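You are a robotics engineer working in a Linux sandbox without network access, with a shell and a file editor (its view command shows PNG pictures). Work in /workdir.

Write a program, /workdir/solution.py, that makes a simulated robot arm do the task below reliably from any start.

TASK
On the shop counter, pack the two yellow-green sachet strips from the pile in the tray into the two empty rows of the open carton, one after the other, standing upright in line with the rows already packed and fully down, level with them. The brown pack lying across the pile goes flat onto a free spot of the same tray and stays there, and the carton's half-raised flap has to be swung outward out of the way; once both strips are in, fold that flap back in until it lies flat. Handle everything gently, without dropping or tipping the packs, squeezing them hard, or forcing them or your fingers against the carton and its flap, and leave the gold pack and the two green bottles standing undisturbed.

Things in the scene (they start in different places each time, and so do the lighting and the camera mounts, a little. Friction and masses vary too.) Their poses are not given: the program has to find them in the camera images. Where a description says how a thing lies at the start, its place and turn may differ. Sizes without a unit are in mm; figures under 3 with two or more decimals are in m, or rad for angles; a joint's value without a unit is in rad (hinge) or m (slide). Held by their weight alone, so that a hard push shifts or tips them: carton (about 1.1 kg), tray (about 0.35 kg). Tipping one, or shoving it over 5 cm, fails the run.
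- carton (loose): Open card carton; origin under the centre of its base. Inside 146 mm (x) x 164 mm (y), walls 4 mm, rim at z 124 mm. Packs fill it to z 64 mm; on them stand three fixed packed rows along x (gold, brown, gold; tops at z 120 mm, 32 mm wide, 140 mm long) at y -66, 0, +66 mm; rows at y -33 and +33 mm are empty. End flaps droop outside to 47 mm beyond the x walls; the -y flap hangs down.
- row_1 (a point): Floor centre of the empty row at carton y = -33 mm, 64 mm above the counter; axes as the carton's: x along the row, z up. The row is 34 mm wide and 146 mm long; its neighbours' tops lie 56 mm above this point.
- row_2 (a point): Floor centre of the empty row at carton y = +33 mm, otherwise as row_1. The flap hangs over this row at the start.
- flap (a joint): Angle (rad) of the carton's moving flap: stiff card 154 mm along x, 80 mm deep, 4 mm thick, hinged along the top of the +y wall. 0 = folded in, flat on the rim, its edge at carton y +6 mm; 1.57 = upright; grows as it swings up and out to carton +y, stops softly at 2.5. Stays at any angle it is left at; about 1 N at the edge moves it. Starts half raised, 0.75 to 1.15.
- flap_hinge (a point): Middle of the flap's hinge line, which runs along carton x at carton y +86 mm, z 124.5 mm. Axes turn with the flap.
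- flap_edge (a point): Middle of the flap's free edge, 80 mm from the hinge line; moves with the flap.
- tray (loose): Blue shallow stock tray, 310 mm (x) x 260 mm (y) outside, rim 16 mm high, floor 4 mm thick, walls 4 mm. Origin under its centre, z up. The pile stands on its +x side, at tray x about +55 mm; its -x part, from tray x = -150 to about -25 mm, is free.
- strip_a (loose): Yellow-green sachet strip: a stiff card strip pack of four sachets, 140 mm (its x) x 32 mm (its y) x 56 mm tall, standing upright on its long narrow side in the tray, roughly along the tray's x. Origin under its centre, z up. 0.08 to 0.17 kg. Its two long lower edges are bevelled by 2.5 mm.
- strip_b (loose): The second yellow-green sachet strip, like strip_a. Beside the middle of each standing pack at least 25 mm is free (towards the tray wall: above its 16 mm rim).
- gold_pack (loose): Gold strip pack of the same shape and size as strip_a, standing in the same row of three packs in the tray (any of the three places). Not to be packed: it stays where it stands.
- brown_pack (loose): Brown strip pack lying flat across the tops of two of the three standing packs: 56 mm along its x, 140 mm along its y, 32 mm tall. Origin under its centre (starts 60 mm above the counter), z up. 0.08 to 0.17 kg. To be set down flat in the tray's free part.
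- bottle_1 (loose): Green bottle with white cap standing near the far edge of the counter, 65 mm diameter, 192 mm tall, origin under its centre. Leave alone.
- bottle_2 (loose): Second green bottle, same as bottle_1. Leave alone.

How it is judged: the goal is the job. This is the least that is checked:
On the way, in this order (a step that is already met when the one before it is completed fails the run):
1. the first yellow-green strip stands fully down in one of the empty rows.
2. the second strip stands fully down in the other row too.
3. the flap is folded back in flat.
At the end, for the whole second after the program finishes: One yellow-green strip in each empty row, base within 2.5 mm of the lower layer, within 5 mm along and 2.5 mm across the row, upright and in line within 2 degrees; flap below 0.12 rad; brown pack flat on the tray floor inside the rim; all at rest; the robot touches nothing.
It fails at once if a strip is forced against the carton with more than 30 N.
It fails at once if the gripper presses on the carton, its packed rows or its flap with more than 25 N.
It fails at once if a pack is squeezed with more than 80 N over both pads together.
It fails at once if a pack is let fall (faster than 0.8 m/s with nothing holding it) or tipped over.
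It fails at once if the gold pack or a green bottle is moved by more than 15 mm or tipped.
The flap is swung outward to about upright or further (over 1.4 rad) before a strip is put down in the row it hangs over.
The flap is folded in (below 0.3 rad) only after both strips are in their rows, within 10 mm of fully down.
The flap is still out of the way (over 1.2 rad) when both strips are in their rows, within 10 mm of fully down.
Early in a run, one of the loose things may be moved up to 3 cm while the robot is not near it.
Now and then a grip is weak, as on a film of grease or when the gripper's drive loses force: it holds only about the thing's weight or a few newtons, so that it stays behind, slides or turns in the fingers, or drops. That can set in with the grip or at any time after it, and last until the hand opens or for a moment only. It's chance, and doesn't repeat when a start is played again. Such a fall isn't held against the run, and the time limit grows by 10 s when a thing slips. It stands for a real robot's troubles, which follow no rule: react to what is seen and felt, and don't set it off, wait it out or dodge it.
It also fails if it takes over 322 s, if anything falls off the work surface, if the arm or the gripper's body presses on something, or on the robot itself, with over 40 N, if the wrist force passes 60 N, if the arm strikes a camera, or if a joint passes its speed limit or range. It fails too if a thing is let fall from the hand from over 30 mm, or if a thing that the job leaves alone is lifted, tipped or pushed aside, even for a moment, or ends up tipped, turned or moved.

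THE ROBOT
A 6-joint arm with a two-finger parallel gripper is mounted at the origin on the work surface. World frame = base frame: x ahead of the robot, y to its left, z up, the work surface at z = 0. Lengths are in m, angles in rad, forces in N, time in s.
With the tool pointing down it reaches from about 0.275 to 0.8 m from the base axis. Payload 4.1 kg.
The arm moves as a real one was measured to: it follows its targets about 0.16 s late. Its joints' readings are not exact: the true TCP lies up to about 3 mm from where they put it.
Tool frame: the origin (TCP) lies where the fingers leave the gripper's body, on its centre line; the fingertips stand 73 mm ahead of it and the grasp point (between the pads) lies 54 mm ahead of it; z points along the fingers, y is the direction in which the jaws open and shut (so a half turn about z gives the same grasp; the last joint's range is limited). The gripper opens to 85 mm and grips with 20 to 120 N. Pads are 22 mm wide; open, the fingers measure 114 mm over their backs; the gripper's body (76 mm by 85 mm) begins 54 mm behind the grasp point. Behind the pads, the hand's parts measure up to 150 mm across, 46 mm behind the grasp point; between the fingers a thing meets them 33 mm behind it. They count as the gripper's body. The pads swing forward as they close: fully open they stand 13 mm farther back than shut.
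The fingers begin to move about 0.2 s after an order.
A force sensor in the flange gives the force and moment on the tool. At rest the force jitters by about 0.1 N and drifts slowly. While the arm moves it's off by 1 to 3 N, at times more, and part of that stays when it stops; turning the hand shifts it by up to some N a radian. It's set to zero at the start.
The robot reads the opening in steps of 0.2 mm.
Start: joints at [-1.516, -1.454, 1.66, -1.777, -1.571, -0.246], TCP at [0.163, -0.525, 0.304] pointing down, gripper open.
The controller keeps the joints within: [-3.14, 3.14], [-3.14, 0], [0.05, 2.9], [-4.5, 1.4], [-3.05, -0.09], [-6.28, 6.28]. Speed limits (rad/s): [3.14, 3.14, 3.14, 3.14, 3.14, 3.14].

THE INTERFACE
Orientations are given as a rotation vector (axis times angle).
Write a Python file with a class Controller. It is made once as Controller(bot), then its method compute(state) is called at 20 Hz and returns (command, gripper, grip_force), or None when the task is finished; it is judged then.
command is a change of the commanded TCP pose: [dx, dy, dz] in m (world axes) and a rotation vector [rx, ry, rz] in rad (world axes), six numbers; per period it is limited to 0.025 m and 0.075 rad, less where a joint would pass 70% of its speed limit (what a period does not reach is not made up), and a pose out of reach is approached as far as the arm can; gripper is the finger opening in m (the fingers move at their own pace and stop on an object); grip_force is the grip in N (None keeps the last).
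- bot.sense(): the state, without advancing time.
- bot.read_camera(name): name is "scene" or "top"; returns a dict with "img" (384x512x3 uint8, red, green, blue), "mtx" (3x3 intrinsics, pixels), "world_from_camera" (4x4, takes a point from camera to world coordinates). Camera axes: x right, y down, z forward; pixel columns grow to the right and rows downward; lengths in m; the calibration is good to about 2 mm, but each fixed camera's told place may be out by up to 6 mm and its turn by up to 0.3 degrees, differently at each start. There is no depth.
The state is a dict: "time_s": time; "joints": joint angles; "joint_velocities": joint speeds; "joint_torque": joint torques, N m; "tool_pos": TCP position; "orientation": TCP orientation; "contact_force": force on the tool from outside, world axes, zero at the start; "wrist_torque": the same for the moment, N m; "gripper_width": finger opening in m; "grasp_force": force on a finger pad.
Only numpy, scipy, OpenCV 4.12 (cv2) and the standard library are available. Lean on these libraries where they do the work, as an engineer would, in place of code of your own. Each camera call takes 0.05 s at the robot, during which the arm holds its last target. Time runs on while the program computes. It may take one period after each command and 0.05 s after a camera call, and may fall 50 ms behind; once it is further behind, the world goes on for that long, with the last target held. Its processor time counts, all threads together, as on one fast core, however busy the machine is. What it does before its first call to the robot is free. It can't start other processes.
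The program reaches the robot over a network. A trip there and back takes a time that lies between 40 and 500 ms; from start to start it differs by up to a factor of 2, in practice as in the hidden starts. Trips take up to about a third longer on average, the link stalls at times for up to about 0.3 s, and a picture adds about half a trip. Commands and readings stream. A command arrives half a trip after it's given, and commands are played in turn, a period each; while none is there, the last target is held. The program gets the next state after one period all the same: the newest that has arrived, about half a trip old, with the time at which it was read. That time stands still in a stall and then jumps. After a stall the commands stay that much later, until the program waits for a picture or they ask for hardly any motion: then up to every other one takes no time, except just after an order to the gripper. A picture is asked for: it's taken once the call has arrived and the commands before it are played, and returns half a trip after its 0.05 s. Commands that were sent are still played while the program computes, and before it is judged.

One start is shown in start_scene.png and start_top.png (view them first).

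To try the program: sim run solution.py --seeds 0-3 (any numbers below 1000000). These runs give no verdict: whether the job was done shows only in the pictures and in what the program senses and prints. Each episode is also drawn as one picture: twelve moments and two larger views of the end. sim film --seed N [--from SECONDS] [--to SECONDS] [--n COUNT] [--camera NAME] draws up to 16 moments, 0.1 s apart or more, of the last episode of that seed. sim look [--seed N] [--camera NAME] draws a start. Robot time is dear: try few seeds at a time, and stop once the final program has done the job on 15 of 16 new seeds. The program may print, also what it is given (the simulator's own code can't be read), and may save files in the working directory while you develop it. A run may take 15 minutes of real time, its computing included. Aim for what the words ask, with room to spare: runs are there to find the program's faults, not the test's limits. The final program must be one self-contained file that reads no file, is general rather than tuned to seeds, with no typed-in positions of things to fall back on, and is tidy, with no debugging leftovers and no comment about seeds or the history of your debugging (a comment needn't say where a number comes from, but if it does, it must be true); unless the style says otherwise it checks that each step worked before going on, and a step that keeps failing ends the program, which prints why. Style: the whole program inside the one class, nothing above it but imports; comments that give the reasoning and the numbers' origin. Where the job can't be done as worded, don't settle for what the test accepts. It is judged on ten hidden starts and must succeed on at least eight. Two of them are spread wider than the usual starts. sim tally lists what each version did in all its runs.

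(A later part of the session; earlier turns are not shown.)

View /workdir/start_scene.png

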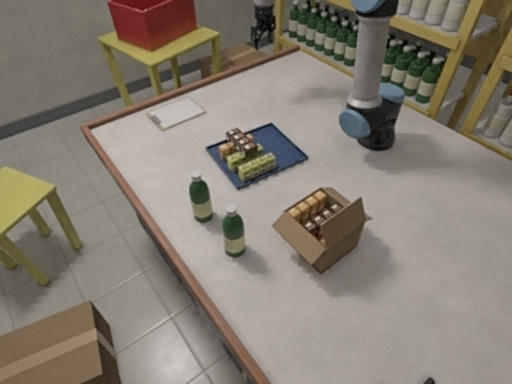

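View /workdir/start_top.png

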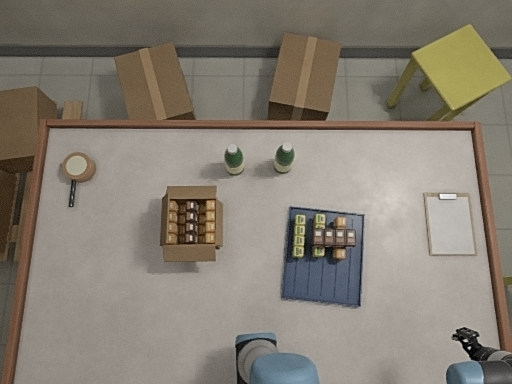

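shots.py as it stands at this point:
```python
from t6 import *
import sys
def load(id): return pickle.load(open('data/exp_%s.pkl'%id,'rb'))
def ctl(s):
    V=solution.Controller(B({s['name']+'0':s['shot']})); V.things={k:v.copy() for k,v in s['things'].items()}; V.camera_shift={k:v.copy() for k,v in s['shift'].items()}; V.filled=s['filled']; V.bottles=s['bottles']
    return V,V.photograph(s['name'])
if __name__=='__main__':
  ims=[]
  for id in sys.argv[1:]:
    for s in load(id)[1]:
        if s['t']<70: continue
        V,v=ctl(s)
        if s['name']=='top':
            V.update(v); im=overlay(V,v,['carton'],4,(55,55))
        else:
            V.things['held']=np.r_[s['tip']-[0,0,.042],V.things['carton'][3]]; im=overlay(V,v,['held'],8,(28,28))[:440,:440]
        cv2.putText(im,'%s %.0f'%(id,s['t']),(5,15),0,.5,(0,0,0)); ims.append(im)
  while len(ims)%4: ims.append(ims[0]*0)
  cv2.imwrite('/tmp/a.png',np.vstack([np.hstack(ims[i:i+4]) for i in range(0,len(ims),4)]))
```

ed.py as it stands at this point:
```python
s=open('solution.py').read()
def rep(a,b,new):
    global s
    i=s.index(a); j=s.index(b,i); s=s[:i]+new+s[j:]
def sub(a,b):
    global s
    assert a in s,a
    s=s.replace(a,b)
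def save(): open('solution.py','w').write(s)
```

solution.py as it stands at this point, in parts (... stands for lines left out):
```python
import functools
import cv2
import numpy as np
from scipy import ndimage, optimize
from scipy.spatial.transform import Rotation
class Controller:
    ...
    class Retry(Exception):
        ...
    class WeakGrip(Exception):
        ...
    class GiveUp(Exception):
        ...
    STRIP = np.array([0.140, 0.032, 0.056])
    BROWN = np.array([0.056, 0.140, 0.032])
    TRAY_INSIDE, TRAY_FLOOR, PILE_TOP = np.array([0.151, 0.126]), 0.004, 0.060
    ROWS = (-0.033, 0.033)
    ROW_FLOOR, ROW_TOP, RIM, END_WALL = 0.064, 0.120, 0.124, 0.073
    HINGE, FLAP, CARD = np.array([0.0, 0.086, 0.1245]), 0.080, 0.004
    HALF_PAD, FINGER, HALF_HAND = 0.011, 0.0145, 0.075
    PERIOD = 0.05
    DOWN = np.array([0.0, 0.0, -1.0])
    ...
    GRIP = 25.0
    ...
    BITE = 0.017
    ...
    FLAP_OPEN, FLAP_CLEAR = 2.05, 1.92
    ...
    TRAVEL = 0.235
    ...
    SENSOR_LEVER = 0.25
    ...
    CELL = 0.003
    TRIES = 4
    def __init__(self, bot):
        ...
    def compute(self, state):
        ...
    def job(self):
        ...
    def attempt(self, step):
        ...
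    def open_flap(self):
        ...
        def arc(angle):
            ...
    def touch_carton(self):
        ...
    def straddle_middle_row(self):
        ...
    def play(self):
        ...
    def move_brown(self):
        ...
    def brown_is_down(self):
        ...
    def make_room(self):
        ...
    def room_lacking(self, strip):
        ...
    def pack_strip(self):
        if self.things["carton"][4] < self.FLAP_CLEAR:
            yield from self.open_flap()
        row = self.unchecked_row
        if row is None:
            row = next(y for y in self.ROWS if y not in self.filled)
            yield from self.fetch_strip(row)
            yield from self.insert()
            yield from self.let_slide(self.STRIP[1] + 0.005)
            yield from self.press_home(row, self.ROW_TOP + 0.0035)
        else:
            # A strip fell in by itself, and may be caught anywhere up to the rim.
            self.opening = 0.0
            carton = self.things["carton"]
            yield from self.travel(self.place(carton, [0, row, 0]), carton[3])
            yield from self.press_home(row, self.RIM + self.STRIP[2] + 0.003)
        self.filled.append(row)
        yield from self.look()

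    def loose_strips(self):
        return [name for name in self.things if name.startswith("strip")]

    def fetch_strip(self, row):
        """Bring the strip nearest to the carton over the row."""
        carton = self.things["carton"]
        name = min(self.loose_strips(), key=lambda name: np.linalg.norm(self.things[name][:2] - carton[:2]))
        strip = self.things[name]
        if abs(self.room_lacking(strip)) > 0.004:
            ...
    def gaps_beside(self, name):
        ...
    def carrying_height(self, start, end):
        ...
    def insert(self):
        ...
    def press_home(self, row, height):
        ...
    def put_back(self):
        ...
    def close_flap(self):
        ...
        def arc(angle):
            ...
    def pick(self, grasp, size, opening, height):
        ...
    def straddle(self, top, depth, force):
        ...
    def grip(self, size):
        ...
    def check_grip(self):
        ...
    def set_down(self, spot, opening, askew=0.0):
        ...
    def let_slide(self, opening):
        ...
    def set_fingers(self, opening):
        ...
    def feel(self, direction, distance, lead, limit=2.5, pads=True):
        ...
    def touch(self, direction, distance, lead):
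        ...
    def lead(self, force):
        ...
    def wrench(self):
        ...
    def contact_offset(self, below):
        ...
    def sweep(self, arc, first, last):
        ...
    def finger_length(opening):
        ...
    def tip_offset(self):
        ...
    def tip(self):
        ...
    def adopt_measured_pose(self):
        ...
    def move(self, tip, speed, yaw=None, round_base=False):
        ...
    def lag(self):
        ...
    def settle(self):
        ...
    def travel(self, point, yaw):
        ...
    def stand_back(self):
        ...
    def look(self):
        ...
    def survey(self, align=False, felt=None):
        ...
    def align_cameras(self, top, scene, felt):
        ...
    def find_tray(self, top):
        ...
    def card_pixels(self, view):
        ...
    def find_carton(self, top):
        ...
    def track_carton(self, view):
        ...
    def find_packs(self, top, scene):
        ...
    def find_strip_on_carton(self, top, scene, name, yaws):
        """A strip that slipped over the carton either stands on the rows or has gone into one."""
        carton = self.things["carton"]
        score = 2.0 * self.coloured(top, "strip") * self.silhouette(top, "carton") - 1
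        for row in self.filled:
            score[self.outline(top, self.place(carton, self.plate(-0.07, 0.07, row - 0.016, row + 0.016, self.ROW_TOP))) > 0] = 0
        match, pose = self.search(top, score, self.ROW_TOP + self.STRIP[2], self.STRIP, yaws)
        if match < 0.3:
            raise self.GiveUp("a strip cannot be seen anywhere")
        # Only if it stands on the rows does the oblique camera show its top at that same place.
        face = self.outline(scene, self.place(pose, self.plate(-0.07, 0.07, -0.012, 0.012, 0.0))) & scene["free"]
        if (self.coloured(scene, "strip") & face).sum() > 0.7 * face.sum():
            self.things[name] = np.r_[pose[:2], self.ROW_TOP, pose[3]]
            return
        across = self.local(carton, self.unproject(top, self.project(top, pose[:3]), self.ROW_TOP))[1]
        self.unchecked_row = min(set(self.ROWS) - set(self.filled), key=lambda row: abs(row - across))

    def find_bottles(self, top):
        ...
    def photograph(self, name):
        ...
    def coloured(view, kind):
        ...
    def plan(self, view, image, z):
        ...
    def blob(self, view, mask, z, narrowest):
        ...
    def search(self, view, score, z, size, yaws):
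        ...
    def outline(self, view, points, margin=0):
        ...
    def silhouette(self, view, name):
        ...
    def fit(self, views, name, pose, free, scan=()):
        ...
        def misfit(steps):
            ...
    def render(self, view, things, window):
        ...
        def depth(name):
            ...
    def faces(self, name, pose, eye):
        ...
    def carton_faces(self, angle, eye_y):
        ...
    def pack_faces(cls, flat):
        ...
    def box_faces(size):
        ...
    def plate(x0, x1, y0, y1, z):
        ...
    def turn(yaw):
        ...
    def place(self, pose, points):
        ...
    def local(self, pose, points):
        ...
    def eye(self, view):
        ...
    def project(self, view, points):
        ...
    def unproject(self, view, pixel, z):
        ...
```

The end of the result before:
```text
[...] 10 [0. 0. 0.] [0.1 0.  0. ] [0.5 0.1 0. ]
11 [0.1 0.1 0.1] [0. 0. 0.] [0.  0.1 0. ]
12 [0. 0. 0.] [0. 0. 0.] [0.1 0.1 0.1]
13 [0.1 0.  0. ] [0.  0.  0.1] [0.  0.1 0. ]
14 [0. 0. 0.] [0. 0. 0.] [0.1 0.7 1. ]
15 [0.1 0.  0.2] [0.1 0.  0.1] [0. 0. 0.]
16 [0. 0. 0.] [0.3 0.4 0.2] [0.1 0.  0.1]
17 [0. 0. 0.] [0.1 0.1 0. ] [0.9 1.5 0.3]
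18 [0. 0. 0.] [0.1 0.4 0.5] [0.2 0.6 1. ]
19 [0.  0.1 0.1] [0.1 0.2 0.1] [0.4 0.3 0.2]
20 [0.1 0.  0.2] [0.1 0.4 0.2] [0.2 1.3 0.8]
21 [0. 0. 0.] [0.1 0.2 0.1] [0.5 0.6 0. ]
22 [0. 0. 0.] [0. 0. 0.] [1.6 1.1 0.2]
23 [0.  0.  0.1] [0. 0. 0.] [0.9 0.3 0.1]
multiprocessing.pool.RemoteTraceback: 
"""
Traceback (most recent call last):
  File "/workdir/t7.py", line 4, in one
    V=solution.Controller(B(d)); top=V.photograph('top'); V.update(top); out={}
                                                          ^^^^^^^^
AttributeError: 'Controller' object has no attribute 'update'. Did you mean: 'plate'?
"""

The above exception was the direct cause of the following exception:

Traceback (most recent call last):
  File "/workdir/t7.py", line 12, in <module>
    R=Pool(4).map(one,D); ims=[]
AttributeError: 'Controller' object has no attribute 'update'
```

```bash
cd /workdir; cat > inj.py <<'E'
_D = Controller
class Controller(_D):
    drop = 0; n_fetch = 0; n_ins = 0; fake = 0; did = ()
    def once(s, k):
        if k in s.did: return False
        s.did += (k,); s.p('INJECT', k); return True
    def compute(s, st):
        if s.fake: st = dict(st, grasp_force=st['grasp_force'] * .3); s.fake -= 1
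        s.hook(st)
        r = super().compute(st)
        if s.drop and r is not None: s.drop -= 1; r = (r[0], .036, r[2])
        return r
    def hook(s, st):
        if not s.held: return
        y = s.local(s.things['carton'], st['tool_pos'])[1]; n = len(s.filled)
        if S == 'B':
            if n == 0 and s.tag() == 'insert' and s.once('drop hover'): s.drop = 8
            if n == 1 and s.tag() == 'fetch_strip' and abs(y) < .33 and s.once('drop transit'): s.drop = 8
        if S == 'C' and n == 0 and s.tag() == 'insert' and s.once('drop on rows'): s.drop = 8
        if S == 'D':
            if s.held > .05 and s.tag() == 'pick' and s.tip()[2] > .08 and s.once('weak brown'): s.fake = 10
            if n == 0 and s.tag() == 'insert' and s.once('drop on end wall'): s.drop = 8
            if n == 1 and s.tag() == 'pick' and s.tip()[2] > .1 and s.once('weak strip'): s.fake = 10
    def straddle_middle_row(s):
        if S == 'A' and s.once('carton y'): yield from s.move(s.tip() + .013 * s.turn(s.things['carton'][3])[:, 1], .05)
        yield from super().straddle_middle_row()
    def pick(s, g, size, *a):
        g = g.copy(); R = s.turn(g[3])
        if S == 'A' and size < .04:
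            if s.once('x +5.5'): g[:3] += .0055 * R[:, 0]
            elif s.once('pick y'): g[:3] += .013 * R[:, 1]
        if S == 'D' and size < .04 and s.once('x -6'): g[:3] -= .006 * R[:, 0]
        yield from super().pick(g, size, *a)
    def fetch_strip(s, row):
        if S == 'A' and s.filled and s.once('row y'): row += .003
        if S == 'C' and s.once('row mid'): row = 0
        yield from super().fetch_strip(row)
    def make_room(s):
        if S == 'C': s.HALF_HAND = min(abs(s.local(s.things['carton'], s.things[n][:3])[1]) for n in s.loose_strips()) - .094 + .012
        yield from super().make_room()
        s.HALF_HAND = .075
E
for p in A:10 B:3 C:4 D:7; do k=${p%:*}; (cat solution.py devtail.py; echo "S='$k'"; cat inj.py) > inj$k.py; sim run inj$k.py --seeds ${p#*:} > out$k.txt 2>&1 & done; wait; cat outA.txt outB.txt outC.txt outD.txt | sed 's/shift.*\] \[\(.*\)\] \[/[/' | cut -c1-170
```

```text
seed 10: ran (230.13 s, 7.28 s of it while the program computed)
  peaks (forces smoothed over 0.04 s; joint_speed as a share of its limit): {'wrist_N': 13.92, 'joint_speed': 0.41}
  printed:
    id 209244787
    0.0 look carton [ 0.5098  0.1738  0.     -0.1422  0.8783] brown [ 0.053 -0.006  0.06 ] [] 
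    16.8 look carton [ 0.5162  0.1539  0.     -0.1436  2.0518] brown [ 0.052 -0.005  0.06 ] [] 
    29.0   touch_carton contact [  0.       0.     120.1434] F [-3.2 -0.3  5.8] M [-0.13  0.88 -0.  ]
    29.2 INJECT carton y
    34.0   straddle contact [ -0.      13.     120.2474] F [-6.3 -0.5 12.6] M [-0.44  1.7  -0.17]
    37.5   straddle contact [ -0.       9.     120.1875] F [-4.9 -0.5 10.6] M [-0.36  1.31 -0.12]
    52.2   touch_carton contact [-61.7774   5.     114.    ] F [ 2.8 -0.2 -1.3] M [ 0.02 -0.78  0.08]
    56.1   touch_carton contact [ -0.       5.8101 114.    ] F [-0.8 -3.6  0.4] M [-0.95  0.24  0.01]
    59.7 look carton [ 0.5158  0.1497  0.     -0.1436  2.0548] brown [ 0.052 -0.005  0.06 ] [] 
    86.2   set_down contact [  69.9463 -309.7976   19.5234] F [-1.7  1.4 10.2] M [ 0.31  0.76 -0.02]
    90.9 look carton [ 0.5159  0.1496  0.     -0.1443  2.065 ] brown [-0.096 -0.002  0.004] [] 
    90.9 INJECT x +5.5
    121.2   insert contact [ -0.     -33.     160.3063] F [ 2.7 -0.9  5. ] M [-0.26 -0.52  0.02]
    145.8   press_home contact [ -0.     -33.     120.0186] F [-3.   0.   7.7] M [-0.01  0.83 -0.  ]
    149.1 look carton [ 0.5156  0.1497  0.     -0.1463  2.065 ] brown [-0.097 -0.001  0.004] [] 
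    149.1 INJECT row y
    149.1 INJECT pick y
    159.7   straddle contact [ 209.4152 -228.2579   59.2726] F [-3.  -1.2 13.5] M [-0.64  0.7  -0.08]
    181.7   insert contact [  0.      36.     158.4909] F [-1.5 -4.1  8.2] M [-1.13  0.67  0.14]
    185.6   insert contact [  0.      34.5    157.0284] F [-1.6 -4.2  8.3] M [-1.04  0.59  0.14]
    203.1   press_home contact [  0.      33.     119.9366] F [-3.  -0.3  7.8] M [-0.11  0.86  0.  ]
    206.4 look carton [ 0.5158  0.1497  0.     -0.1467  2.065 ] brown [-0.098 -0.001  0.004] [] 
    225.2   close_flap contact [ -0.      33.355  128.3327] F [-2.9 -0.9  6. ] M [-0.22  0.82  0.  ]
    Done: both strips are packed and the flap is folded in.
seed 10 drawn, picture: /workdir/pics/film_37_10.png
1 run
seed 3: ran (187.05 s, 10.5 s of it while the program computed)
  peaks (forces smoothed over 0.04 s; joint_speed as a share of its limit): {'wrist_N': 17.83, 'joint_speed': 0.46}
  printed:
    id 209132772
    0.0 look carton [ 0.5843 -0.2555  0.      0.0338  0.8338] brown [ 0.055 -0.011  0.06 ] [] 
    15.9 look carton [ 0.6053 -0.2644  0.      0.0323  2.0286] brown [ 0.055 -0.01   0.06 ] [] 
    26.9   touch_carton contact [  0.       0.     119.6381] F [-4.8  2.5  9.2] M [0.69 1.27 0.  ]
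    41.1   touch_carton contact [-64.848   0.    114.   ] F [ 3.1  0.7 -0.6] M [ 0.21 -0.88  0.09]
    49.7   touch_carton contact [ -0.      11.9998 114.    ] F [ 0.9 -4.  -1.3] M [-0.92 -0.08 -0.  ]
    53.6 look carton [ 0.6024 -0.2625  0.      0.0288  2.0216] brown [ 0.055 -0.01   0.06 ] [] 
    82.7   set_down contact [-169.4267  455.4343   19.5848] F [-2.7 -0.9 11.1] M [-0.13  0.92 -0.  ]
    87.1 look carton [ 0.6024 -0.2625  0.      0.0288  2.0215] brown [-0.1   -0.002  0.004] [] 
    107.6 INJECT drop hover
    108.2   WEAK insert 0.0 [ 0.6033 -0.2955  0.181 ]
    At 109 s, pack_strip: the pack slipped out of the fingers.
    112.1 look carton [ 0.6025 -0.2617  0.      0.0291  2.0122] brown [-0.1   -0.001  0.004] [(np.float64(0.12), 0.0)] 
    At 125 s, pack_strip: the fingers did not close on a pack of the expected width.
    128.7 look carton [ 0.6023 -0.2624  0.      0.0313  2.0199] brown [-0.1   -0.001  0.004] [] -0.033
    158.0   press_home contact [  0.    -33.    119.888] F [-7.4  3.5 15.9] M [0.99 2.01 0.01]
    161.5 look carton [ 0.6028 -0.2621  0.      0.0321  2.0193] brown [-0.1   -0.001  0.004] [] 
    179.6 INJECT drop transit
    180.3   WEAK fetch_strip 6.075803115963936 [ 0.6012 -0.2097  0.263 ]
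    At 181 s, pack_strip: the pack slipped out of the fingers.
    183.4 look carton [ 0.603  -0.2621  0.      0.031   2.2168] brown [-0.1   -0.001  0.004] [(np.float64(0.0), np.float64(-0.087))] 
    Giving up: a strip stands too near the carton to be gripped.
seed 3 drawn, picture: /workdir/pics/film_36_3.png
1 run
seed 4: ran (229.12 s, 10.25 s of it while the program computed)
  peaks (forces smoothed over 0.04 s; joint_speed as a share of its limit): {'wrist_N': 10.98, 'joint_speed': 0.4}
  printed:
    id 209787010
    0.0 look carton [ 0.5781  0.1613  0.     -0.1675  0.8881] brown [ 0.062 -0.014  0.06 ] [] 
    16.6 look carton [ 0.5958  0.1527  0.     -0.1744  2.0334] brown [ 0.061 -0.014  0.06 ] [] 
    28.1   touch_carton contact [  0.       0.     119.7957] F [-5.3 -0.6  9.8] M [-0.19  1.45  0.01]
    39.7   touch_carton contact [-57.306   0.    114.   ] F [ 3.   0.2 -1.2] M [ 0.07 -0.81  0.07]
    47.8   touch_carton contact [  0.      11.3004 114.    ] F [-1.  -4.1  0.4] M [-0.99  0.26  0.02]
    51.7 look carton [ 0.6007  0.1531  0.     -0.1769  2.0293] brown [ 0.061 -0.014  0.06 ] [] 
    76.8   set_down contact [ -39.6237 -292.8812   19.614 ] F [-2.1  0.7 10.6] M [ 0.35  0.84 -0.  ]
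    81.4 look carton [ 0.6006  0.1531  0.     -0.1761  2.024 ] brown [-0.096 -0.001  0.004] [] 
    102.0 look carton [ 0.6032  0.166   0.     -0.1843  2.0321] brown [-0.097 -0.     0.004] [] 
    102.0 INJECT row mid
    119.8 INJECT drop on rows
    120.4   WEAK insert 0.0 [0.6032 0.166  0.181 ]
    At 121 s, pack_strip: the pack slipped out of the fingers.
    124.1 look carton [ 0.6035  0.167   0.     -0.1873  2.0189] brown [-0.097 -0.     0.004] [(np.float64(0.12), 0.0)] 
    146.6   insert contact [ -0.     -33.     155.2851] F [-0.2 -3.   1.5] M [-0.9   0.14  0.11]
    164.8   press_home contact [ -0.     -33.     120.0409] F [-3.2  0.3  8.4] M [-0.04  0.94 -0.  ]
    168.3 look carton [ 0.6034  0.1659  0.     -0.185   2.0305] brown [-0.097 -0.     0.004] [] 
    204.4   press_home contact [ -0.      33.     119.9365] F [-3.3 -0.5  8.8] M [-0.14  0.97  0.  ]
    207.9 look carton [ 0.6034  0.1658  0.     -0.1858  2.0403] brown [-0.097 -0.     0.004] [] 
    224.2   close_flap contact [  0.      33.355  128.3428] F [-3.4 -1.1  6.3] M [-0.24  0.88  0.  ]
    Done: both strips are packed and the flap is folded in.
seed 4 drawn, picture: /workdir/pics/film_39_4.png
1 run
seed 7: ran (129.25 s, 8.05 s of it while the program computed)
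  peaks (forces smoothed over 0.04 s; joint_speed as a share of its limit): {'wrist_N': 9.98, 'joint_speed': 0.46}
  printed:
    id 209166469
    0.0 look carton [ 0.6256 -0.1468  0.     -0.1031  0.9998] brown [ 0.06  -0.016  0.06 ] [] 
    16.0 look carton [ 0.612  -0.1545  0.     -0.1073  2.0492] brown [ 0.064 -0.015  0.06 ] [] 
    26.4   touch_carton contact [  0.       0.     119.7545] F [-4.5  1.7  8.9] M [ 0.45  1.23 -0.  ]
    37.7   touch_carton contact [-59.8867  -0.     114.    ] F [ 3.5 -0.3 -1.3] M [ 0.02 -0.95  0.03]
    44.2   touch_carton contact [  0.       8.5484 114.    ] F [-0.1 -4.  -1.2] M [-1.    0.08  0.01]
    48.1 look carton [ 0.614  -0.1562  0.     -0.1094  2.0521] brown [ 0.064 -0.016  0.06 ] [] 
    61.0 INJECT weak brown
    At 61 s the grip went weak: gripping anew.
    61.1   WEAK set_down 6.380394548177719 [0.5806 0.2969 0.091 ]
    67.8   set_down contact [-82.5836 446.7569  74.2231] F [-0.7 -0.1  2.6] M [-0.03  0.23  0.01]
    82.1   set_down contact [-243.657   423.3432   18.7677] F [-2.2 -1.  10.4] M [-0.33  0.91  0.01]
    86.2 look carton [ 0.614  -0.1561  0.     -0.1094  2.0541] brown [-0.1    0.     0.004] [] 
    86.2 INJECT x -6
    At 100 s the grip went weak: gripping anew.
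    100.3   WEAK set_down 12.595391571521759 [0.5743 0.2643 0.1451]
    At 100 s, pack_strip: the pack slipped out of the fingers.
    103.7 look carton [ 0.614  -0.1562  0.     -0.1098  2.0572] brown [-0.1   -0.001  0.004] [] 
    121.7 INJECT drop on end wall
    122.2   WEAK insert 0.0 [ 0.6103 -0.189   0.181 ]
    At 123 s, pack_strip: the pack slipped out of the fingers.
    Giving up: a strip cannot be seen anywhere.
seed 7 drawn, picture: /workdir/pics/film_38_7.png
1 run
```

```bash
cd /workdir; cat > crop.py <<'E'
from shots import *
rows=[]
for a in sys.argv[1:]:
    id,t=a.split(':'); r=[]
    for s in load(id)[1]:
        if abs(s['t']-float(t))<1.5:
            V,v=ctl(s); r.append(overlay(V,v,['carton'],1,(1,1))*0 if 0 else cv2.getRectSubPix(cv2.resize(v['img'][...,::-1],None,fx=4,fy=4,interpolation=2),(480,480),tuple(map(float,V.project(v,V.things['carton'][:3]+[0,.03,.08])*4))))
    rows.append(np.vstack(r[:2]))
cv2.imwrite('/tmp/a.png',np.hstack(rows))
E
python3 crop.py 209132772:112.1 209132772:128.7 209132772:183.4 209166469:126.5; python3 - <<'E'
from shots import *
for l in [l for l in load('209166469')[0] if 98.6<l['time_s']<100.6][::2]:
    print('%.2f'%l['time_s'],l['tag'],(l['tool_pos']*1e3).round(1),(l['target'][2]*1e3).round(1),l['contact_force'].round(1),round(l['grasp_force'],2),round(l['gripper_width']*1e3,1))
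E
```

View /tmp/a.png

```text
98.65 pick [574.3 264.3 113.1] 113.1 [-2.4  0.7  0. ] 0.0 54.6
98.69 pick [574.3 264.3 113.1] 113.1 [-2.4  0.6  0.2] 0.0 54.6
98.83 pick [574.3 264.3 113.1] 113.1 [-2.6  0.6  0.1] 0.0 54.6
98.95 pick [574.3 264.3 113.1] 113.1 [-2.5  0.7  0. ] 0.0 54.6
99.03 pick [574.3 264.3 113.1] 113.1 [-2.7  0.5 -0.2] 0.0 46.2
99.14 pick [574.3 264.3 113.1] 113.1 [-1.8  0.4  1.5] 24.85 31.5
99.23 pick [574.3 264.3 113.2] 113.1 [-2.4  0.8  1.3] 25.16 31.5
99.35 pick [574.3 264.3 113.2] 114.4 [-2.6  1.2  1.2] 25.16 31.5
99.44 pick [574.3 264.3 113.2] 118.2 [-2.4  1.2  1.4] 25.16 31.5
99.55 pick [574.3 264.3 113.2] 124.2 [-2.8  0.8  1.1] 25.16 31.5
99.65 pick [574.3 264.3 113.2] 132.3 [-2.1  1.   0.5] 25.07 31.5
99.72 pick [574.2 264.3 113.3] 142.0 [-2.9  1.2 -1.1] 24.89 31.5
99.81 pick [574.2 264.3 114.6] 153.2 [-2.5  1.  -1.4] 24.9 31.5
99.95 pick [574.2 264.3 120.1] 165.7 [-2.6  0.9 -1. ] 24.9 31.5
100.03 pick [574.2 264.3 125.4] 179.2 [-2.6  0.7 -1.5] 24.9 31.5
100.16 pick [574.2 264.3 135.7] 193.4 [-2.6  1.8 -1.5] 24.9 31.5
100.26 pick [574.3 264.3 145.9] 208.1 [-1.5  1.3 -2.2] 24.88 31.5
100.35 set_down [574.3 264.3 156.4] 214.2 [-2.7  0.9 -1.8] 10.79 31.8
100.45 set_down [574.4 264.3 169.1] 210.3 [-3.2  1.7 -0.5] 2.14 31.8
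100.56 stand_back [574.4 264.3 183.9] 214.4 [-2.5  1.3 -1.1] 0.0 20.2
```

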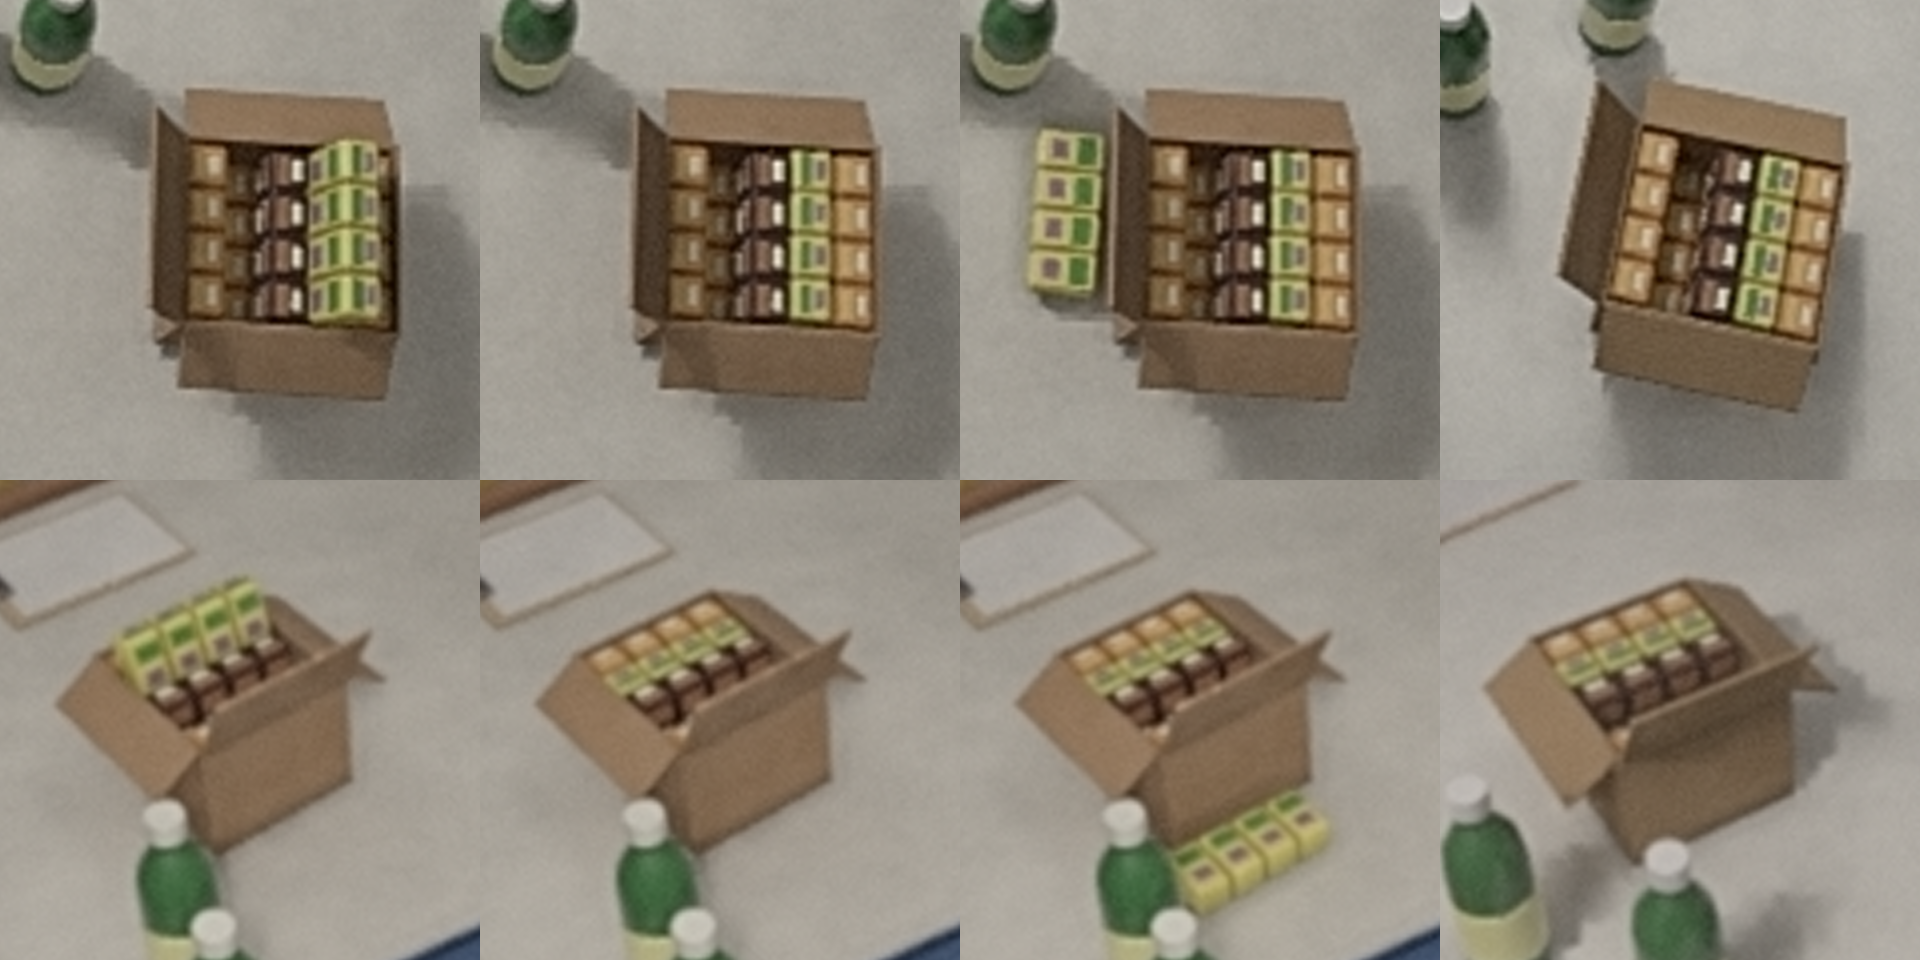

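```bash
cd /workdir; python3 - <<'E'
from ed import *
rep("        score = 2.0 * self.coloured(top, \"strip\") * self.silhouette","        # Only if it stands",'''        score = np.float32(self.coloured(top, "strip") * self.silhouette(top, "carton"))
        for row in self.filled:
            packed = self.place(carton, self.plate(-0.07, 0.07, row - 0.016, row + 0.016, self.ROW_TOP))
            score[self.outline(top, packed) > 0] = 0
        match, pose = self.search(top, score, self.ROW_TOP + self.STRIP[2], self.STRIP, yaws)
        # Its colour blurs into its neighbours', so even a strip in full view is only half green.
        if match < 0.25:
            raise self.GiveUp("a strip cannot be seen anywhere")
''')
save()
E
cat > t12.py <<'E'
from shots import *
for id,t in(('209132772',112.1),('209132772',128.7),('209166469',126.5),('209787010',124.1),('209787010',168.3),('209244787',206.4)):
    ss=[s for s in load(id)[1] if abs(s['t']-t)<1.5]; V,_=ctl(ss[0]); V.bot=B({s['name']+'0':s['shot'] for s in ss})
    if t>200: V.filled=[-.033]
    M=[]; S=V.search; V.search=lambda *a:(lambda r:(M.append(round(r[0],2)),r)[1])(S(*a))
    V.survey(); print(id,t,M,V.unchecked_row,[V.things[n] for n in V.loose_strips()])
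E
python3 t12.py
python3 - <<'E'
s=open('inj.py').read()
s=s.replace("g[:3] -= .006","g[:3] -= .010").replace("if s.held > .05 and s.tag()","if 0 and s.tag()")
s=s.replace("        if S == 'C' and n == 0","        if S == 'E' and n == 1 and s.tag() == 'fetch_strip' and abs(y) < .40 and s.once('drop early transit'): s.drop = 8\n        if S == 'C' and n == 0")
s+='''    def insert(s):
        if S == 'E' and s.once('put back'):
            yield from s.put_back(); raise s.Retry('injected')
        yield from super().insert()
'''
open('inj.py','w').write(s)
E
for p in D:7 E:13; do k=${p%:*}; (cat solution.py devtail.py; echo "S='$k'"; cat inj.py) > inj$k.py; sim run inj$k.py --seeds ${p#*:} > out$k.txt 2>&1 & done; wait; cat outD.txt outE.txt | sed 's/shift.*\] \[\(.*\)\] \[/[/' | cut -c1-170
```

```text
209132772 112.1 [0.25, 0.52, 0.86, 0.0, 0.91] None [array([ 0.5886,  0.2601,  0.004 , -0.1524]), array([ 0.6009, -0.2989,  0.12  ,  0.0339])]
209132772 128.7 [0.23, 0.52, 0.88, 0.0, 0.67] -0.033 [array([ 0.5885,  0.2598,  0.004 , -0.1519])]
209166469 126.5 [0.29, 0.53, 0.87, 0.0, 0.64] -0.033 [array([0.5659, 0.4019, 0.004 , 0.1933])]
209787010 124.1 [0.28, 0.43, 0.79, 0.0, 0.9] None [array([ 0.6692, -0.1216,  0.004 , -0.1335]), array([ 0.5999,  0.164 ,  0.12  , -0.1897])]
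209787010 168.3 [0.29, 0.42, 0.8] None [array([ 0.6692, -0.1216,  0.004 , -0.1336])]
209244787 206.4 [0.13, 0.41, 0.0, 0.64] 0.033 []
seed 7: ran (275.26 s, 9.72 s of it while the program computed)
  peaks (forces smoothed over 0.04 s; joint_speed as a share of its limit): {'wrist_N': 10.49, 'joint_speed': 0.47}
  printed:
    id 556612628
    0.0 look carton [ 0.6256 -0.1468  0.     -0.1031  0.9998] brown [ 0.06  -0.016  0.06 ] [] 
    15.4 look carton [ 0.612  -0.1545  0.     -0.1076  2.0493] brown [ 0.064 -0.015  0.06 ] [] 
    25.9   touch_carton contact [  0.       0.     119.7751] F [-3.8  1.4  7.6] M [0.38 1.03 0.  ]
    37.4   touch_carton contact [-60.0402   0.     114.    ] F [ 3.5 -0.2 -1.4] M [ 0.03 -0.96  0.04]
    43.9   touch_carton contact [  0.       8.5594 114.    ] F [-0.3 -4.1 -1. ] M [-1.01  0.09 -0.  ]
    47.8 look carton [ 0.6138 -0.1561  0.     -0.1089  2.0493] brown [ 0.064 -0.016  0.06 ] [] 
    72.6   set_down contact [-243.4229  423.3001   19.5605] F [-2.6 -1.2 10.9] M [-0.34  0.96  0.01]
    76.7 look carton [ 0.6139 -0.1561  0.     -0.1096  2.0528] brown [-0.1    0.     0.004] [] 
    76.7 INJECT x -6
    95.0 INJECT drop on end wall
    95.5   WEAK insert 5.478275567293167 [ 0.6102 -0.1889  0.181 ]
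    At 96 s, pack_strip: the pack slipped out of the fingers.
    99.3 look carton [ 0.6139 -0.1557  0.     -0.1082  2.0653] brown [-0.1   -0.     0.004] [] -0.033
    117.2   press_home contact [ -0.     -33.     153.1999] F [-3.1  0.9  9.9] M [0.26 0.75 0.  ]
    143.8   set_down contact [-78.9657 414.5073  72.0821] F [ 1.6 -0.6 10.5] M [-0.14 -0.12  0.02]
    At 149 s, pack_strip: the strip stands proud of its row.
    152.2 look carton [ 0.6139 -0.156   0.     -0.1091  2.067 ] brown [-0.1   -0.     0.004] [] 
    191.2   press_home contact [  0.     -33.     119.9585] F [-4.3  1.9  9.3] M [0.46 1.1  0.01]
    194.9 look carton [ 0.6141 -0.1561  0.     -0.1066  2.0666] brown [-0.1   -0.     0.004] [] 
    208.5 INJECT weak strip
    At 209 s the grip went weak: gripping anew.
    208.6   WEAK set_down 7.556836634874344 [0.5667 0.4033 0.1156]
    215.8   set_down contact [-106.5602  551.217    43.0768] F [-2.5 -1.2  9.5] M [-0.4   0.65 -0.01]
    At 218 s the grip went weak: gripping anew.
    217.6   WEAK set_down 11.908663362264633 [0.5667 0.4033 0.0482]
    249.8   press_home contact [  0.      33.     119.9972] F [-3.9  1.3  9. ] M [0.31 1.07 0.  ]
    253.3 look carton [ 0.6143 -0.156   0.     -0.1089  2.0666] brown [-0.1   -0.001  0.004] [] 
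    270.2   close_flap contact [ -0.      33.355  128.4135] F [-2.3  0.5  6.4] M [0.19 0.75 0.01]
    Done: both strips are packed and the flap is folded in.
seed 7 drawn, picture: /workdir/pics/film_40_7.png
1 run
seed 13: ran (213.18 s, 7.32 s of it while the program computed)
  peaks (forces smoothed over 0.04 s; joint_speed as a share of its limit): {'wrist_N': 8.82, 'joint_speed': 0.46}
  printed:
    id 556379068
    0.0 look carton [ 0.4479 -0.1493  0.     -0.097   0.9707] brown [ 0.069 -0.012  0.06 ] [] 
    15.3 look carton [ 0.4414 -0.1763  0.     -0.0956  2.1098] brown [ 0.07  -0.009  0.06 ] [] 
    28.4   touch_carton contact [  0.       0.     120.3791] F [-3.5  1.8  7.2] M [0.53 0.87 0.01]
    46.5   touch_carton contact [-66.2948  -0.     114.    ] F [ 2.8  0.3 -0.9] M [ 0.07 -0.71  0.07]
    52.4   touch_carton contact [  0.       5.4993 114.    ] F [-0.2 -2.8 -1. ] M [-0.71  0.07  0.01]
    55.8 look carton [ 0.4367 -0.1804  0.     -0.1     2.1098] brown [ 0.07  -0.009  0.06 ] [] 
    82.2   set_down contact [ -1.279  468.7332  19.4825] F [-1.6 -0.8  9.7] M [-0.16  0.65  0.  ]
    86.7 look carton [ 0.4367 -0.1805  0.     -0.0996  2.1098] brown [-0.098 -0.     0.004] [] 
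    106.4 INJECT put back
    130.8   set_down contact [153.8072 408.0384  43.1162] F [-1.7 -0.1  9.5] M [-0.12  0.55 -0.01]
    At 131 s, pack_strip: injected.
    135.7 look carton [ 0.4367 -0.1805  0.     -0.0993  2.109 ] brown [-0.098  0.001  0.004] [] 
    185.4   press_home contact [ -0.     -33.     119.9786] F [-2.1  1.5  7.3] M [ 0.35  0.57 -0.  ]
    188.3 look carton [ 0.4369 -0.1803  0.     -0.0993  2.1114] brown [-0.098  0.001  0.004] [] 
    206.1 INJECT drop early transit
    206.7   WEAK fetch_strip 0.0 [ 0.4663 -0.09    0.263 ]
    At 207 s, pack_strip: the pack slipped out of the fingers.
    209.4 look carton [ 0.4372 -0.181   0.     -0.1147  2.1932] brown [-0.099  0.001  0.004] [(np.float64(0.0), np.float64(-0.078))] 
    Giving up: a strip stands too near the carton to be gripped.
seed 13 drawn, picture: /workdir/pics/film_41_13.png
1 run
```

```bash
cd /workdir; cat > t13.py <<'E'
from shots import *
from multiprocessing import Pool
items=[]
for f in sorted(glob.glob('data/exp_?????????.pkl')):
    ss=[s for s in pickle.load(open(f,'rb'))[1] if s['name']=='top' and 70<s['t']<100]
    if ss: items.append(ss[0])
for d in D:
    items.append(dict(name='top',shot=d['top0'],things={},shift={'top':np.zeros(3),'scene':np.zeros(3)},filled=[],bottles=[]))
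def one(s):
    self,top=ctl(s); self.find_tray(top)
    if 'carton' not in self.things: self.find_carton(top)
    tray=self.things['tray']
    on_tray = self.outline(top, self.place(tray, self.box_faces([0.30, 0.25, 0.06])))
    shown = 1 - self.silhouette(top, "carton")
    green, warm = self.coloured(top, "strip"), self.coloured(top, "warm") * on_tray * shown
    yellow = top["colour"][..., 2]
    gold = warm * (yellow > 0.55 * np.percentile(yellow[(green | warm) * on_tray > 0], 95))
    aligned = tray[3] + np.arange(-0.4, 0.41, 0.05)
    floor=self.outline(top, self.place(tray, self.plate(-.145,.145,-.12,.12,.016)))
    alt=floor*shown*(1-(green|gold|self.coloured(top,'blue')|self.coloured(top,'bottle')))
    out=[]
    for m in(warm-gold,alt):
        sc=2.*m-1; a,p=self.search(top,sc,.06,self.BROWN,aligned)
        sc[self.outline(top,self.place(p-[0,0,.02,0],self.box_faces(self.BROWN)),2)>0]=-1
        out+=[a,self.search(top,sc,.06,self.BROWN,aligned)[0],*self.local(tray,p[:3])[:2]*1e3]
    return np.round(out,2)
for r in Pool(4).map(one,items): print(r)
E
OMP_NUM_THREADS=1 python3 t13.py
```

```text
[   0.25   -0.73 -101.68   -8.14    0.72   -0.54 -102.09   -5.16]
[   0.31   -0.8  -104.57   -6.19    0.74   -0.62 -104.57   -6.19]
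[   0.23   -0.73 -101.32    2.15    0.71   -0.5  -101.32    2.15]
[   0.25   -0.79 -101.67    1.96    0.69   -0.63 -101.67    1.96]
[   0.25   -0.79 -101.65    2.41    0.7    -0.63 -101.65    2.41]
[   0.42   -0.74 -100.66    3.19    0.71   -0.58 -100.66    3.19]
[  0.29  -0.61 -97.27  -9.24   0.72  -0.43 -97.27  -9.24]
[   0.22   -0.72 -101.62   -8.      0.71   -0.54 -101.62   -8.  ]
[   0.11   -0.7  -105.31  -10.71    0.72   -0.4  -100.03   -6.57]
[   0.31   -0.8  -104.72   -6.11    0.73   -0.61 -104.72   -6.11]
[   0.41   -0.73 -100.13    0.36    0.72   -0.57 -100.13    0.36]
[   0.25   -0.73 -101.65   -9.66    0.71   -0.54 -101.65   -9.66]
[  0.34  -0.62 -97.24   7.     0.79  -0.41 -97.24   7.  ]
[   0.23   -0.73 -100.62   -4.91    0.7    -0.56 -100.62   -4.91]
[  0.31  -0.8  -99.06   0.89   0.77  -0.59 -99.06   0.89]
[   0.31   -0.81 -104.56   -5.99    0.72   -0.63 -104.56   -5.99]
[ 0.82 -0.83 61.63  1.56  0.87 -0.7  61.74 -1.44]
[  0.63  -0.81  66.48 -10.72   0.89  -0.65  66.48 -10.72]
[  0.54  -0.87  67.82 -16.9    0.8   -0.71  67.82 -16.9 ]
[ 0.64 -0.86 56.8  -1.52  0.86 -0.73 57.21 -4.49]
[ 0.76 -0.78 72.52  2.05  0.88 -0.64 73.04 -0.91]
[ 0.76 -0.8  71.73 -5.25  0.84 -0.62 71.73 -5.25]
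[ 0.59 -0.82 64.4  -7.07  0.85 -0.63 64.4  -7.07]
[  0.63  -0.79  54.6  -12.07   0.89  -0.6   54.6  -12.07]
[ 0.65 -0.74 75.08 -1.35  0.85 -0.61 74.6  -4.32]
[  0.62  -0.71  59.54 -17.4    0.87  -0.52  59.69 -20.4 ]
[ 0.67 -0.83 59.09 -6.78  0.91 -0.66 59.09 -6.78]
[  0.62  -0.81  62.4  -14.85   0.84  -0.64  62.84 -17.82]
[ 0.69 -0.79 71.56  0.86  0.79 -0.6  72.02 -2.11]
[ 0.72 -0.76 70.03 -2.59  0.85 -0.4  73.55 -4.96]
[  0.68  -0.8   63.94 -12.53   0.9   -0.56  64.13  -9.53]
[ 0.45 -0.79 59.75 -8.18  0.97 -0.4  62.36 -2.01]
[  0.82  -0.76  63.73 -13.76   0.92  -0.53  61.23  -1.65]
[ 0.64 -0.85 62.03 -3.26  0.76 -0.7  61.6  -6.23]
[  0.4   -0.83  69.38 -13.52   0.81  -0.71  69.38 -13.52]
[ 0.54 -0.87 66.16 -4.85  0.81 -0.56 66.1  -7.85]
[  0.48  -0.84  59.53 -16.69   0.81  -0.67  59.53 -16.69]
[ 0.62 -0.77 62.06 -1.11  0.83 -0.65 64.42 -4.63]
[ 0.56 -0.85 49.64 -1.49  0.87 -0.72 49.25 -4.47]
[  0.43  -0.88  57.34  -9.7    0.86  -0.7   63.64 -11.99]
```

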